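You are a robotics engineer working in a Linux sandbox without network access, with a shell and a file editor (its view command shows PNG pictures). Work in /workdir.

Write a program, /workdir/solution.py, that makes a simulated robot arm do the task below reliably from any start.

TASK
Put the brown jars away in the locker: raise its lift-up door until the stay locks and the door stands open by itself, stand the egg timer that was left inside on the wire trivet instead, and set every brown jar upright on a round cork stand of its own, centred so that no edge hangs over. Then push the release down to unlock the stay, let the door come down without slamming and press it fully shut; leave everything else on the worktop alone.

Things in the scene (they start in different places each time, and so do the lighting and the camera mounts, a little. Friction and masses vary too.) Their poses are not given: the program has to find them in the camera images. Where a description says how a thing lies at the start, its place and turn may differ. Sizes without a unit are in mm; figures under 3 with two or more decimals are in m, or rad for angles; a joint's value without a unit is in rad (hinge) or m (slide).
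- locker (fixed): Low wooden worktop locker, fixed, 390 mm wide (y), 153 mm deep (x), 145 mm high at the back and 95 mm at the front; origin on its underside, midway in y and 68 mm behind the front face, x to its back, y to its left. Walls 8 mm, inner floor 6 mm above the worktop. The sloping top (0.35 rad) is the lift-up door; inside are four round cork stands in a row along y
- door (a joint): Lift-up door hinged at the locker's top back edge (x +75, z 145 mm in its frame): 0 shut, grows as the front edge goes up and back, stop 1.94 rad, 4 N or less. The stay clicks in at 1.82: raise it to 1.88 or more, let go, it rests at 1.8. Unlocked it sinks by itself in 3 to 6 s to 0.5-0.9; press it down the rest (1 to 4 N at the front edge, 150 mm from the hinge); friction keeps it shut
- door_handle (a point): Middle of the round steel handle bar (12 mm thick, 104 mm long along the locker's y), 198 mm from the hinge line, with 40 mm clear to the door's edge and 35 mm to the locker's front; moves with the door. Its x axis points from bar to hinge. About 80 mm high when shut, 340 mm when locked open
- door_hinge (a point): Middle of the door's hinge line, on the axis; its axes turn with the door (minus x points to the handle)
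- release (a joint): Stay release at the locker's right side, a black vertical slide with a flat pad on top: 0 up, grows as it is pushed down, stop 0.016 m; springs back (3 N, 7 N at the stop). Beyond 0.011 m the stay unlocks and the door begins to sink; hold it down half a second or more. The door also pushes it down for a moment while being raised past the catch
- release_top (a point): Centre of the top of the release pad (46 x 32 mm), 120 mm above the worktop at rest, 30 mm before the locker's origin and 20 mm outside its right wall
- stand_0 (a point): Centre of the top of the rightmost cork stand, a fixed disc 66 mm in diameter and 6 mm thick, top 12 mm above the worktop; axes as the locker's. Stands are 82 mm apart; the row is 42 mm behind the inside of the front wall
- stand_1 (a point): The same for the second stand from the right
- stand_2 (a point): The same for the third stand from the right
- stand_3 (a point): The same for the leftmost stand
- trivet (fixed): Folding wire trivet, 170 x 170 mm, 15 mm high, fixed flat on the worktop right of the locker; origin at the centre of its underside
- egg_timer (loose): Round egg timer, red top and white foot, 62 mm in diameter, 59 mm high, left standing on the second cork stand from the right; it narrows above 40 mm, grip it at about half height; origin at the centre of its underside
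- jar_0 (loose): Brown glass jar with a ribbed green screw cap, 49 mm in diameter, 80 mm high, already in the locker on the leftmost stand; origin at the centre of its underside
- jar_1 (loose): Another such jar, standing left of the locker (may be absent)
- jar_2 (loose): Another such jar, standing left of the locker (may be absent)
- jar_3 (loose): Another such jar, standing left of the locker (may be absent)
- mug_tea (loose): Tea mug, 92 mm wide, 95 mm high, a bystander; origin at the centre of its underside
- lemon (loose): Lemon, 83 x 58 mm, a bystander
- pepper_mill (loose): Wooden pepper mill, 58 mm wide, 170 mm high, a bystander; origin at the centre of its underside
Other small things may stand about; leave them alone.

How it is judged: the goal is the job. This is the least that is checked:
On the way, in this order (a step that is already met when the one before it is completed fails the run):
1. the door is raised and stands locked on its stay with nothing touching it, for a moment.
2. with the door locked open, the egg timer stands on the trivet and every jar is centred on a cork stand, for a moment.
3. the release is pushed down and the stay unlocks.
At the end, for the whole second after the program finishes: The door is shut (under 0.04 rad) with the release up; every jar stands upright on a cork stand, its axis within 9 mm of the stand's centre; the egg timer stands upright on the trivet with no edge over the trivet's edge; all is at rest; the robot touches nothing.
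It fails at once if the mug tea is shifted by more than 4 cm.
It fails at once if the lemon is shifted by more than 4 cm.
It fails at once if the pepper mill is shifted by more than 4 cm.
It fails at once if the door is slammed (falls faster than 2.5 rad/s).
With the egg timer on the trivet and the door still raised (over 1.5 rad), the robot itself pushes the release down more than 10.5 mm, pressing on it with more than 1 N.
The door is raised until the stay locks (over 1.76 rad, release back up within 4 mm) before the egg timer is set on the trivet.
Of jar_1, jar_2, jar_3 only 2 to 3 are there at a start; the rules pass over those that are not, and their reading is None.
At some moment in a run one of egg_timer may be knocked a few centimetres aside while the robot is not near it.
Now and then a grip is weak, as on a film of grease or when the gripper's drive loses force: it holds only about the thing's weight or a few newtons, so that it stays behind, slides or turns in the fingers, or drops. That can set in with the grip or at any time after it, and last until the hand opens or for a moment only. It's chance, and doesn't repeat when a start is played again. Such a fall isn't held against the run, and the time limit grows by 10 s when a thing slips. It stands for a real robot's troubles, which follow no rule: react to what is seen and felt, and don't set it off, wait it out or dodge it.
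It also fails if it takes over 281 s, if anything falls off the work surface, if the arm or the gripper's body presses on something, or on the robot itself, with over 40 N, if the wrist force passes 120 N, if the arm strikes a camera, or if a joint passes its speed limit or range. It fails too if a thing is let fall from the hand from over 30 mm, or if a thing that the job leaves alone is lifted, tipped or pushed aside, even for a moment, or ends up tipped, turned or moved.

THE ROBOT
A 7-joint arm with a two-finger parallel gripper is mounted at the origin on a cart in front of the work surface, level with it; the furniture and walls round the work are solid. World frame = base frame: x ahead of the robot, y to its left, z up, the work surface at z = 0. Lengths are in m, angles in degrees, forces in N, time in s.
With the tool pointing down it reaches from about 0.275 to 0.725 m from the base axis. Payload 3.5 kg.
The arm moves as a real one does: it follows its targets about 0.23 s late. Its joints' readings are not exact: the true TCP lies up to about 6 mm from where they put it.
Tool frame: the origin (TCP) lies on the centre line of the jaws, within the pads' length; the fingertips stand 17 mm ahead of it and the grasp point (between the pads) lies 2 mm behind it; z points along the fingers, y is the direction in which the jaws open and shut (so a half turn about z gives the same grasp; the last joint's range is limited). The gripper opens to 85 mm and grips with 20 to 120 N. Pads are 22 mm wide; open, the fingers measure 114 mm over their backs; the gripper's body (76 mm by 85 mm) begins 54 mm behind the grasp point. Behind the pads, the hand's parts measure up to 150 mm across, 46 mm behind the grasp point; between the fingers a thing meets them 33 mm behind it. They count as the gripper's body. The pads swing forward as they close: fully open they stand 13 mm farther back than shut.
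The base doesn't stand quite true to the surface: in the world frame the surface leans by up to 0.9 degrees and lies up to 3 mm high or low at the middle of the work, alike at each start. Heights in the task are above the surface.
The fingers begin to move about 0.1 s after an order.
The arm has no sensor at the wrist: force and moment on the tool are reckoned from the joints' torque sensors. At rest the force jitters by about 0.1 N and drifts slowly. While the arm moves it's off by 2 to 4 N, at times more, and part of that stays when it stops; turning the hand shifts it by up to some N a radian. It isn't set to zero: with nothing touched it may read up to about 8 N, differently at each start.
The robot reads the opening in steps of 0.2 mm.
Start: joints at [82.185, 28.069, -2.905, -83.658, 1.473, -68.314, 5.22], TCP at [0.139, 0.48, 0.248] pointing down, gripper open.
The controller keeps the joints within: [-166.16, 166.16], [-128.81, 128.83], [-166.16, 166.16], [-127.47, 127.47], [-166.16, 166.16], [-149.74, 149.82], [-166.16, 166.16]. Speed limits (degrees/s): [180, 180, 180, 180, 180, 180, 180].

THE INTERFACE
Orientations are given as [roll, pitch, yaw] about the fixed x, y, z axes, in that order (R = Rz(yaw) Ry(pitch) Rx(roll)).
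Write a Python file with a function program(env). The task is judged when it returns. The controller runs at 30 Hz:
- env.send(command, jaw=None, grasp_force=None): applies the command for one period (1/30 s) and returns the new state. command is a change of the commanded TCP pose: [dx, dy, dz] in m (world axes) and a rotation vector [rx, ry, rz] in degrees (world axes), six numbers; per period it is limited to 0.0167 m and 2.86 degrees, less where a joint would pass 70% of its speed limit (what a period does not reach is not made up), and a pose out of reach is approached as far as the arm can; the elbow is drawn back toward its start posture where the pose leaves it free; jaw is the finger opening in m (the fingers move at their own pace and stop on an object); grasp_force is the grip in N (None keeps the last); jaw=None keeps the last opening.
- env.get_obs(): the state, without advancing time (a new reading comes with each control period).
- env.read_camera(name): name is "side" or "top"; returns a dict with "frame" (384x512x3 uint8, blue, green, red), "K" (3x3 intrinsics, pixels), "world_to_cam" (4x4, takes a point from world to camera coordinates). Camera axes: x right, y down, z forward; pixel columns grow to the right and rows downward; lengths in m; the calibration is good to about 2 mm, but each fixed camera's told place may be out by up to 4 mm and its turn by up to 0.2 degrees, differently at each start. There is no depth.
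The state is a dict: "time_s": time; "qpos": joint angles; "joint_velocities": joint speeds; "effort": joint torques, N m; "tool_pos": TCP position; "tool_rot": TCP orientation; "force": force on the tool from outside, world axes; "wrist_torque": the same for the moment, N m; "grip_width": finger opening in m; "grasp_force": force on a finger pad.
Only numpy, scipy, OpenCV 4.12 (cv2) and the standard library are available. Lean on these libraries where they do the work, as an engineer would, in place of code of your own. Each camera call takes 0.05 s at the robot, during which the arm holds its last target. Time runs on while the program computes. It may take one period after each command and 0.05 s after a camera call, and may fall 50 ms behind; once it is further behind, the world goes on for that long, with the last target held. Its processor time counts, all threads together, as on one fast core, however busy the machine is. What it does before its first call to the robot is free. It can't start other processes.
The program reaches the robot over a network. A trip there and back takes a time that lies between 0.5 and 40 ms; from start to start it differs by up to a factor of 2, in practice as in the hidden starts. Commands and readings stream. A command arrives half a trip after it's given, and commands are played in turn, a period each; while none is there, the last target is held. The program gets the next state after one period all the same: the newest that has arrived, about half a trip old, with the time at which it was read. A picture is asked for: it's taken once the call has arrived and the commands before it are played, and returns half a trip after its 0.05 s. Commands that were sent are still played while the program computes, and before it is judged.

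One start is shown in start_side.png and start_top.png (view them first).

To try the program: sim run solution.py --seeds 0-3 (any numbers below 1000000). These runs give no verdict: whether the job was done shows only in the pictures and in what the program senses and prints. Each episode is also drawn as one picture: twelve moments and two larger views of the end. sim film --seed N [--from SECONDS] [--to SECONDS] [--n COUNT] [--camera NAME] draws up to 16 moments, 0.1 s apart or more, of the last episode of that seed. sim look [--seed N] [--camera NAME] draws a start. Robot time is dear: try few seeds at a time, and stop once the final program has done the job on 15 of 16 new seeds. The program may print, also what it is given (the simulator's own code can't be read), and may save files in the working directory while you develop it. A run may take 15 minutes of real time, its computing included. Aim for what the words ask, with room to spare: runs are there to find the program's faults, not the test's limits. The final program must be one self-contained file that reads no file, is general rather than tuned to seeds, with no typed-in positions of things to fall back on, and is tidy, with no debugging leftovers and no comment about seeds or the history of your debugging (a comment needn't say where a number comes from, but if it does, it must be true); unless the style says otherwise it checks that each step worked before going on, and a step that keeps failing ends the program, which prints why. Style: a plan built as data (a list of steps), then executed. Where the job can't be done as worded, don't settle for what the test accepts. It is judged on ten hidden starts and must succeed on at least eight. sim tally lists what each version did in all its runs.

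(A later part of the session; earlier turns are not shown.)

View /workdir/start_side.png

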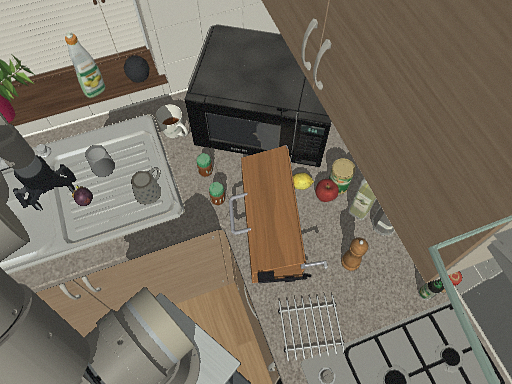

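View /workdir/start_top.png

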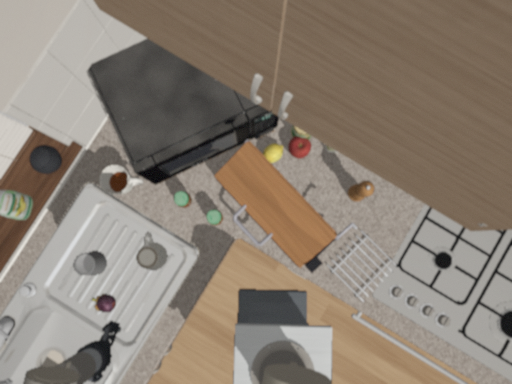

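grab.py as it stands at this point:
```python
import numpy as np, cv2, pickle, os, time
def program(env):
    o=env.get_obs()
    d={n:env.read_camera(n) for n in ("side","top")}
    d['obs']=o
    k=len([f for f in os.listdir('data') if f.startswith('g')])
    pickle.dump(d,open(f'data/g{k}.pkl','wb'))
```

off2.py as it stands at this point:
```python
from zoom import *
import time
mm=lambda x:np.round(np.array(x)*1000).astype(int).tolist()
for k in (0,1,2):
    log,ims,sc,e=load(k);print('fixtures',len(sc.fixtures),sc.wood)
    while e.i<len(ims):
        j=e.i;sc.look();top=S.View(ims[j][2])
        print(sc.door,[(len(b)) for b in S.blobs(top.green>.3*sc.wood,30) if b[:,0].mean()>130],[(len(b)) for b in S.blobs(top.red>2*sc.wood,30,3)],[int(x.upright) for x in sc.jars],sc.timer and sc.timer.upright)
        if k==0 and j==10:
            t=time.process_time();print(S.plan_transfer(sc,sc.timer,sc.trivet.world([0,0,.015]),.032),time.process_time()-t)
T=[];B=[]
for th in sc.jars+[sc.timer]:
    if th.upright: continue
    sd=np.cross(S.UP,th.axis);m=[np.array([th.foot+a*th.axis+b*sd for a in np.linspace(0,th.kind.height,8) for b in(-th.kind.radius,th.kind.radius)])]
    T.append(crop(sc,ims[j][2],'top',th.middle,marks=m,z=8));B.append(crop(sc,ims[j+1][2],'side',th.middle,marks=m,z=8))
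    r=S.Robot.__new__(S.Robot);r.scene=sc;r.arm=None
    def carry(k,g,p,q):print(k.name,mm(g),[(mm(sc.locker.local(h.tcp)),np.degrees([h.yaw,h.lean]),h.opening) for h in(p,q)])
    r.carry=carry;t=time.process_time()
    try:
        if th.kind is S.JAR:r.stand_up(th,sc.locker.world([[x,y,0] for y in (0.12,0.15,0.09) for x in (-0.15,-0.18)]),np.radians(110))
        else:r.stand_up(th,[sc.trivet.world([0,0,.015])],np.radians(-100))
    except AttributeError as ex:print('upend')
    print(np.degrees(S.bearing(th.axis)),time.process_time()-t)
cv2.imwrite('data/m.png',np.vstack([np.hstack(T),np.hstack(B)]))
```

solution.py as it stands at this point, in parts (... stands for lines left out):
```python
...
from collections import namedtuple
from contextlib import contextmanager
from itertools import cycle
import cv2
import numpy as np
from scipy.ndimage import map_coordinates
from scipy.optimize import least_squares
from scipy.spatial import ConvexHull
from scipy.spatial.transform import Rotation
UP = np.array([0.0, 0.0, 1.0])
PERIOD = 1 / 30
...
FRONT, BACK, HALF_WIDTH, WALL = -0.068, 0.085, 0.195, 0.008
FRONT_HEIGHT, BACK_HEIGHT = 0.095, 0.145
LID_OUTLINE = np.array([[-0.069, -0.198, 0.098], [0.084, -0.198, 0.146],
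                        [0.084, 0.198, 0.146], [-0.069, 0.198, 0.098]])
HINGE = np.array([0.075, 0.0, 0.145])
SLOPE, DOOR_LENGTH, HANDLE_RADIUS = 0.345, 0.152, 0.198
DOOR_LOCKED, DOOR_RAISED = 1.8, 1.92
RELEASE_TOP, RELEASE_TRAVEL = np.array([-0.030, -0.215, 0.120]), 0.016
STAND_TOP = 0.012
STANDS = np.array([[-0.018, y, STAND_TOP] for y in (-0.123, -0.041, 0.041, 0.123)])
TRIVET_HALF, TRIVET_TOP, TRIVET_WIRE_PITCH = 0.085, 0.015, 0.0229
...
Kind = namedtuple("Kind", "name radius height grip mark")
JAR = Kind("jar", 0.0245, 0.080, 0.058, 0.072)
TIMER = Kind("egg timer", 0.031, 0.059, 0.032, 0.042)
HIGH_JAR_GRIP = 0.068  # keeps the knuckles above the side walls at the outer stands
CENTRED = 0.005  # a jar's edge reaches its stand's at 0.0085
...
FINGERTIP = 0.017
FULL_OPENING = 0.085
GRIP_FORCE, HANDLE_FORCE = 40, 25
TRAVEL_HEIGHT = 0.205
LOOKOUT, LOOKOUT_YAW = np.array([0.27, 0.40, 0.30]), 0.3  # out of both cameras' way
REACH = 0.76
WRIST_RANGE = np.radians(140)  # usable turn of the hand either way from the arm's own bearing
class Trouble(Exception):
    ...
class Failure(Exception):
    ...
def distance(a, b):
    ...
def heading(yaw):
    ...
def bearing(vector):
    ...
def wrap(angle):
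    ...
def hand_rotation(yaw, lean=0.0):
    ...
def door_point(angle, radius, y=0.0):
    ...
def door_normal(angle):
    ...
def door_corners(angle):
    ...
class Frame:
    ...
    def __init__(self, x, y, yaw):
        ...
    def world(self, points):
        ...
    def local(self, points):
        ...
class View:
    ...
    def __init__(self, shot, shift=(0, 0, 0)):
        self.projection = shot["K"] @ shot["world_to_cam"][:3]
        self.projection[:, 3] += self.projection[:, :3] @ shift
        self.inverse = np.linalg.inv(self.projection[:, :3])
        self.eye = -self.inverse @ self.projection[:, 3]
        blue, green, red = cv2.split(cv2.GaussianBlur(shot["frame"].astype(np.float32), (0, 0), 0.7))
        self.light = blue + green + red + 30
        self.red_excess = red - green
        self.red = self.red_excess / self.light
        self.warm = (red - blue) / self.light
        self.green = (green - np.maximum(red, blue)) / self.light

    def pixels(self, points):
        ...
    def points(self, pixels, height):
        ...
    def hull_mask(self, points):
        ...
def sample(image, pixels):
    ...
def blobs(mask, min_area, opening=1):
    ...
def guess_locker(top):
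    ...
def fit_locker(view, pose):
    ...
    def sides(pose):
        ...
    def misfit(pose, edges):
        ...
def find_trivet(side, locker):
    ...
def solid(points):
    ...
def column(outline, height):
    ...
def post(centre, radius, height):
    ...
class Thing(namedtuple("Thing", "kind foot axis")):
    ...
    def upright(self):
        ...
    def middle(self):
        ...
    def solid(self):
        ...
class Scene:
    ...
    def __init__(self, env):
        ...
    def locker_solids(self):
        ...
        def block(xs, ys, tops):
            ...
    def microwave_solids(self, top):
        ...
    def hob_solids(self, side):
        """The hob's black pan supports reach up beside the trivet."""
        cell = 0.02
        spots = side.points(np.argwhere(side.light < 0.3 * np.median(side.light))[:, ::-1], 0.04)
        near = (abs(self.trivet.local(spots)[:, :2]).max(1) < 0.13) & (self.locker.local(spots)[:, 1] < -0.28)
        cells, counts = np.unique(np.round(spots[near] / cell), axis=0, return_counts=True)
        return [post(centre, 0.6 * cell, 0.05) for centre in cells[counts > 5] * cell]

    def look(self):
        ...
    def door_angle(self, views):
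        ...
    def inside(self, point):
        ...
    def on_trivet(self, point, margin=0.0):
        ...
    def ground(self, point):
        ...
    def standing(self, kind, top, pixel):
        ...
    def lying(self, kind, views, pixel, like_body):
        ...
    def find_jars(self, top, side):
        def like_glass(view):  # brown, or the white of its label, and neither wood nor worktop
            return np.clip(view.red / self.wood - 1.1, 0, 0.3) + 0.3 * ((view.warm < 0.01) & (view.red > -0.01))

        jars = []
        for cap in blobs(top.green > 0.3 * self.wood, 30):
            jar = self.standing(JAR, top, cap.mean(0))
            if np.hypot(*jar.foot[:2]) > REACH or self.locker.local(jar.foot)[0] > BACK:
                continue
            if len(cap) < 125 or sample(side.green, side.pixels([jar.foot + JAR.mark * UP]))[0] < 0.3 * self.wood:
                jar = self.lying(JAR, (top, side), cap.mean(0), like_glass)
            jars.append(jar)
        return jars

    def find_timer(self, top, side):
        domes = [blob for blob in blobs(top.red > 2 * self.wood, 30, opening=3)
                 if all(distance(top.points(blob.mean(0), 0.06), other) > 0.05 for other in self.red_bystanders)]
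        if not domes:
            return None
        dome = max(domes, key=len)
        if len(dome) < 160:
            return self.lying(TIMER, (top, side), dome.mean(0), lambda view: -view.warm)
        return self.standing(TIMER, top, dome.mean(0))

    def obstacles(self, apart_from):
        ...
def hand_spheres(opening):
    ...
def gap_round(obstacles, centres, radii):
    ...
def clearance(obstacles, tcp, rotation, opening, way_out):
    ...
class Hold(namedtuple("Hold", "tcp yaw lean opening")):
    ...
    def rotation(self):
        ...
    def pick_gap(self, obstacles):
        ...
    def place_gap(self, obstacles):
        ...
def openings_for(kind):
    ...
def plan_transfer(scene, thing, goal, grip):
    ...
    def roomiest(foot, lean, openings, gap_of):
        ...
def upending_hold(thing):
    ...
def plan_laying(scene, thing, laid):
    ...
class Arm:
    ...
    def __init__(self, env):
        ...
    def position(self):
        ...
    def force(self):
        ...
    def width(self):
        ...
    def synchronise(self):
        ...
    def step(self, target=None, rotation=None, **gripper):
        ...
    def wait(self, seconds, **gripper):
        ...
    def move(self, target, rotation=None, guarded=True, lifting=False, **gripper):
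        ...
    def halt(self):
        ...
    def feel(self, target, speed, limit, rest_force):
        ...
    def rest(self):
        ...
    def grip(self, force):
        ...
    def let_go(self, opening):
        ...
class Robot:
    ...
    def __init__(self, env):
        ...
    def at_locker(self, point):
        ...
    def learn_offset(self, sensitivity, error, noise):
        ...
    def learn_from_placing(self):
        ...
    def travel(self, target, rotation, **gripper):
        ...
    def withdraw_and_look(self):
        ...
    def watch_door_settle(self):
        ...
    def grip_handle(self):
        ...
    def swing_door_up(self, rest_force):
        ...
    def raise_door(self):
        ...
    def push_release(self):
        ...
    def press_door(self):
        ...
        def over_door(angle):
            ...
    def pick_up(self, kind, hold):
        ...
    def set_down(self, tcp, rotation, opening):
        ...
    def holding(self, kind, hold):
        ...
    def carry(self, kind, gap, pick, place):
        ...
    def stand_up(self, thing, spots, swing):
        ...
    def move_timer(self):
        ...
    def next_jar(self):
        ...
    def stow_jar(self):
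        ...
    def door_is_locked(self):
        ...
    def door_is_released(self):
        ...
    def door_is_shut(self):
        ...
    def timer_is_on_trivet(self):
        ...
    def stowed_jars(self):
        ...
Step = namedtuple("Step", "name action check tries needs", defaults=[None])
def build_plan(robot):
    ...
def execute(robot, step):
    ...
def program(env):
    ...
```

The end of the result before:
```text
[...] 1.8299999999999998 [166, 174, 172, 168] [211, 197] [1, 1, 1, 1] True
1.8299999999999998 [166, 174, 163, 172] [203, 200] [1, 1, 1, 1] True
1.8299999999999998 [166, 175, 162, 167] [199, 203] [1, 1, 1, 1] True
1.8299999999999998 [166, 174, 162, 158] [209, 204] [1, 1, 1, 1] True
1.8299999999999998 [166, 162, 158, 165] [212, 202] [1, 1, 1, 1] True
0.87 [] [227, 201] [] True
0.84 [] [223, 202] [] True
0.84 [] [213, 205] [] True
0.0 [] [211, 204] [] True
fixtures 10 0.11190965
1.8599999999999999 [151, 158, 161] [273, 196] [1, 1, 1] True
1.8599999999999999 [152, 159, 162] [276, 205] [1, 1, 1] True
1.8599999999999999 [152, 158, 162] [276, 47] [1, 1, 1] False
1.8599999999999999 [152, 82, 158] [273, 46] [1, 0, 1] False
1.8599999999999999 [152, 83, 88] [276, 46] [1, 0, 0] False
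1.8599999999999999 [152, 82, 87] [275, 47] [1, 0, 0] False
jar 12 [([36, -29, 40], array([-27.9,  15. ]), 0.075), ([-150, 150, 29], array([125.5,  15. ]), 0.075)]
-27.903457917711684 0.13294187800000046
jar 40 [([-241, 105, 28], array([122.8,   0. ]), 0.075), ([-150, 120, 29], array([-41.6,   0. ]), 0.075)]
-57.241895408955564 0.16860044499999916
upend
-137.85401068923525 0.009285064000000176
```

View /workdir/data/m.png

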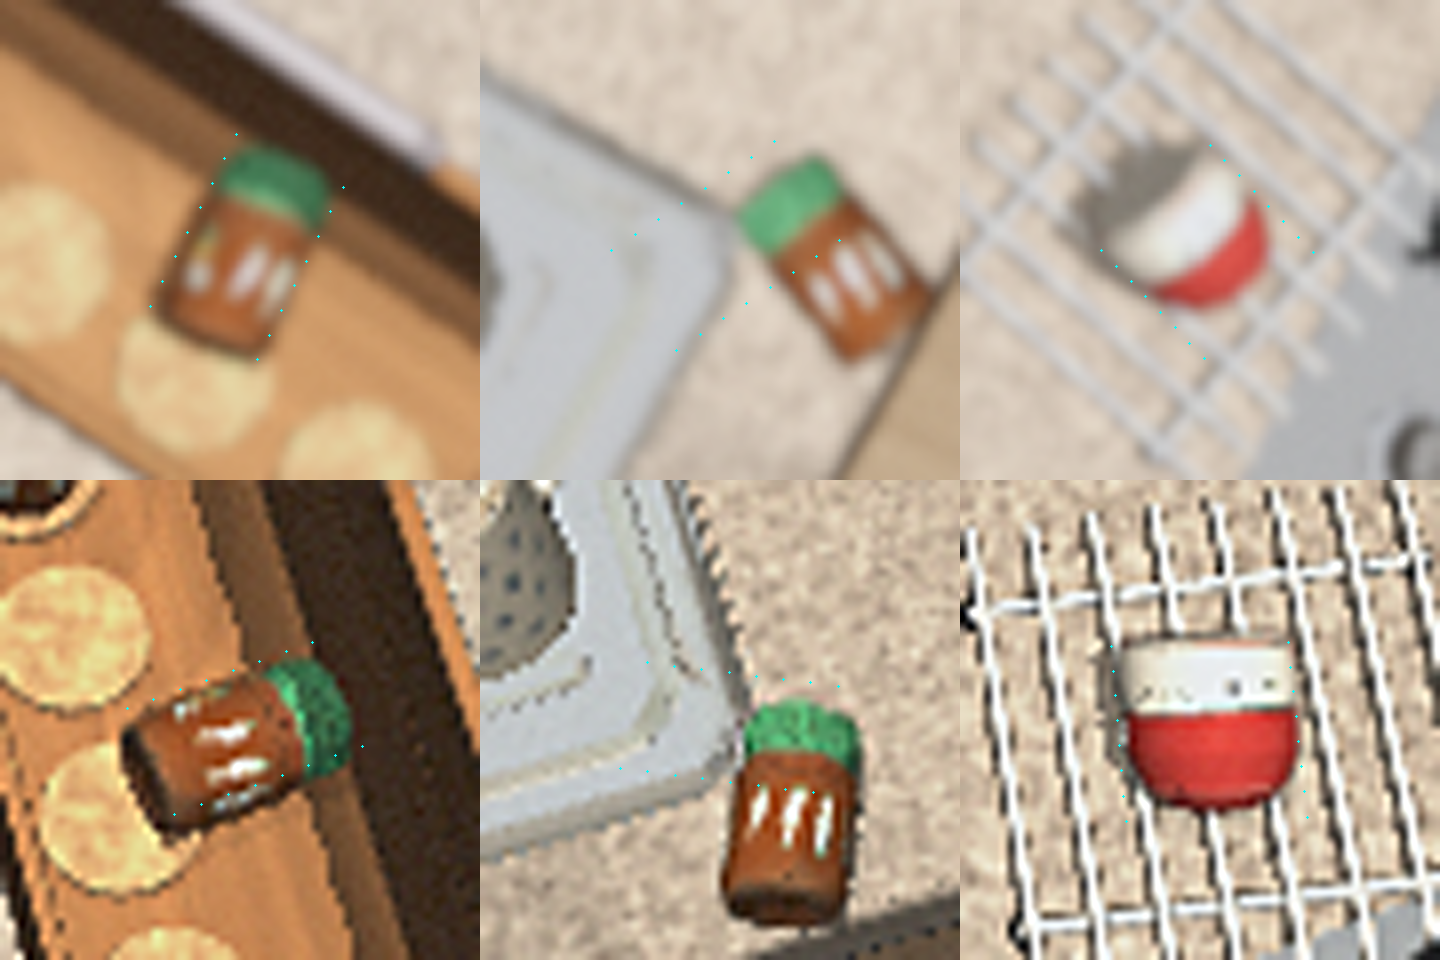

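```bash
cd /workdir; python3 - <<'E'
s=open('solution.py').read()
def rep(a,b):
    global s
    assert s.count(a)==1,a
    s=s.replace(a,b)
rep("""  # brown, or the white of its label, and neither wood nor worktop
            return np.clip(view.red / self.wood - 1.1, 0, 0.3) + 0.3 * ((view.warm < 0.01) & (view.red > -0.01))""",
"""  # a redder brown than the wood, with the label's white marks filled in
            return cv2.morphologyEx(np.clip(view.red / self.wood - 1.05, 0, 0.25), cv2.MORPH_CLOSE, np.ones((5, 5)))""")
rep("        self.green = (","        self.crimson = 2 * self.red - self.warm\n        self.green = (")
rep("blobs(top.red > 2 * self.wood, 30, opening=3)","blobs(top.crimson > 1.3 * self.wood, 30, opening=3)")
rep("len(dome) < 160","len(dome) < 175")
rep("side.light < 0.3 * np.median","side.light < 0.45 * np.median")
open('solution.py','w').write(s)
E
sed -i 's/top.red>2\*sc.wood/top.crimson>1.3*sc.wood/' off2.py; python3 off2.py; python3 - <<'E'
import pickle,numpy as np,cv2,solution as S
class E:
    def __init__(s,d):s.d=d
    def read_camera(s,n):return s.d[n]
for k in range(14):
    d=pickle.load(open(f'data/g{k}.pkl','rb'));s=S.Scene(E(d));v=S.View(d['side'],s.side_shift);t=S.View(d['top'])
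    H=s.hob_solids(v);m=np.median(v.light)
    print(k,len(H),len(s.microwave_solids(t)),np.round(np.percentile(v.light[335:380,350:400],[3,8,15])/m,2),round(s.wood,3),len(s.red_bystanders),s.timer,[int(j.upright) for j in s.jars],[len(b) for b in S.blobs(t.green>.3*s.wood,30) if b[:,0].mean()>130])
E
```

View /workdir/data/m.png

```text
fixtures 15 0.10883278
1.8599999999999999 [171, 176, 177, 176] [326, 245] [1, 1, 1, 1] True
1.8599999999999999 [171, 177, 177, 176] [323, 251] [1, 1, 1, 1] True
1.8599999999999999 [171, 176, 166, 175] [323, 248] [1, 1, 1, 1] True
1.8599999999999999 [170, 176, 168, 172] [323, 268] [1, 1, 1, 1] True
(np.float64(0.02997337946759477), Hold(tcp=array([ 0.4, -0.3,  0. ]), yaw=np.float64(-1.6361663499588461), lean=np.float64(0.0), opening=0.085), Hold(tcp=array([ 0.4, -0.3,  0. ]), yaw=np.float64(-0.7635017239616815), lean=np.float64(0.0), opening=0.071)) 0.09907916500000002
1.8599999999999999 [170, 165, 171, 172] [326, 269] [1, 1, 1, 1] True
1.8599999999999999 [170, 167, 172, 171] [326, 254] [1, 1, 1, 1] True
0.87 [] [323, 254] [] True
0.84 [] [323, 254] [] True
0.84 [] [323, 254] [] True
0.0 [] [327, 254] [] True
fixtures 16 0.12687159
1.8299999999999998 [166, 175, 172, 168] [301, 238] [1, 1, 1, 1] True
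1.8299999999999998 [166, 174, 172, 168] [300, 238] [1, 1, 1, 1] True
1.8299999999999998 [166, 174, 163, 172] [299, 236] [1, 1, 1, 1] True
1.8299999999999998 [166, 175, 162, 167] [301, 239] [1, 1, 1, 1] True
1.8299999999999998 [166, 174, 162, 158] [301, 238] [1, 1, 1, 1] True
1.8299999999999998 [166, 162, 158, 165] [301, 236] [1, 1, 1, 1] True
0.87 [] [302, 238] [] True
0.84 [] [304, 240] [] True
0.84 [] [302, 240] [] True
0.0 [] [305, 240] [] True
fixtures 16 0.11190965
1.8599999999999999 [151, 158, 161] [310, 225] [1, 1, 1] True
1.8599999999999999 [152, 159, 162] [309, 233] [1, 1, 1] True
1.8599999999999999 [152, 158, 162] [309, 68] [1, 1, 1] False
1.8599999999999999 [152, 82, 158] [310, 67] [1, 0, 1] False
1.8599999999999999 [152, 83, 88] [310, 67] [1, 0, 0] False
1.8599999999999999 [152, 82, 87] [308, 67] [1, 0, 0] False
jar 7 [([36, -28, 40], array([-28.9,  15. ]), 0.063), ([-180, 150, 29], array([128.3,  15. ]), 0.063)]
-28.946694498832617 0.18534183299999896
jar 40 [([-222, 65, 28], array([38.8,  0. ]), 0.075), ([-150, 120, 29], array([138.4,   0. ]), 0.075)]
38.75717144800959 0.18519162000000122
upend
-138.1733196973444 0.009887954999999948
0 5 1 [0.34 0.39 0.67] 0.109 2 Thing(kind=Kind(name='egg timer', radius=0.031, height=0.059, grip=0.032, mark=0.042), foot=array([0.25663872, 0.57047238, 0.031     ]), axis=array([-0.9733104 ,  0.22949263,  0.        ])) [1, 1, 1] [177, 177, 175]
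1 6 1 [0.3  0.32 0.48] 0.127 2 None [1, 1, 1] [174, 173, 168]
2 7 1 [0.39 0.6  1.26] 0.106 2 Thing(kind=Kind(name='egg timer', radius=0.031, height=0.059, grip=0.032, mark=0.042), foot=array([0.24646277, 0.55190269, 0.031     ]), axis=array([-0.86290122,  0.50537263,  0.        ])) [1, 1] [169, 169]
3 0 1 [0.47 0.56 0.93] 0.097 2 Thing(kind=Kind(name='egg timer', radius=0.031, height=0.059, grip=0.032, mark=0.042), foot=array([2.12824770e-01, 5.72450358e-01, 3.46944695e-17]), axis=array([0., 0., 1.])) [1, 1, 1] [180, 175, 180]
4 6 1 [0.33 0.48 0.92] 0.112 2 Thing(kind=Kind(name='egg timer', radius=0.031, height=0.059, grip=0.032, mark=0.042), foot=array([0.25473858, 0.57312996, 0.031     ]), axis=array([-0.98895687,  0.14820364,  0.        ])) [1, 1] [159, 162]
5 3 1 [0.41 0.61 1.17] 0.099 2 Thing(kind=Kind(name='egg timer', radius=0.031, height=0.059, grip=0.032, mark=0.042), foot=array([0.25478743, 0.56765648, 0.031     ]), axis=array([-0.96098667,  0.27659468,  0.        ])) [1, 1, 1] [171, 169, 173]
6 6 0 [0.32 0.46 0.89] 0.094 2 Thing(kind=Kind(name='egg timer', radius=0.031, height=0.059, grip=0.032, mark=0.042), foot=array([2.14843685e-01, 5.69291871e-01, 3.46944695e-17]), axis=array([0., 0., 1.])) [1, 1, 1] [166, 163, 165]
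7 2 1 [0.55 0.72 1.25] 0.114 2 Thing(kind=Kind(name='egg timer', radius=0.031, height=0.059, grip=0.032, mark=0.042), foot=array([0.25373229, 0.56934724, 0.031     ]), axis=array([-0.97879862,  0.20482498,  0.        ])) [1, 1] [175, 178]
8 0 1 [0.56 0.71 1.21] 0.107 2 Thing(kind=Kind(name='egg timer', radius=0.031, height=0.059, grip=0.032, mark=0.042), foot=array([0.25860019, 0.56689126, 0.031     ]), axis=array([-0.95526609,  0.29574768,  0.        ])) [1, 1, 1] [164, 164, 169]
9 0 1 [0.52 0.61 0.93] 0.113 2 Thing(kind=Kind(name='egg timer', radius=0.031, height=0.059, grip=0.032, mark=0.042), foot=array([0.25100992, 0.5646572 , 0.031     ]), axis=array([-0.95311761,  0.3026001 ,  0.        ])) [1, 1] [160, 159]
10 1 1 [0.44 0.58 1.01] 0.108 1 None [1, 1, 1] [153, 157, 157]
11 0 1 [0.61 0.74 1.11] 0.104 2 Thing(kind=Kind(name='egg timer', radius=0.031, height=0.059, grip=0.032, mark=0.042), foot=array([0.24532811, 0.56095617, 0.031     ]), axis=array([-0.92966707,  0.36840077,  0.        ])) [1, 1, 1] [175, 176, 179]
12 5 1 [0.36 0.56 1.2 ] 0.106 2 Thing(kind=Kind(name='egg timer', radius=0.031, height=0.059, grip=0.032, mark=0.042), foot=array([0.25308576, 0.56670965, 0.031     ]), axis=array([-0.95890174,  0.28373836,  0.        ])) [1, 1, 1] [167, 162, 159]
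13 5 0 [0.36 0.56 1.19] 0.102 2 None [1, 1, 1] [172, 167, 174]
```

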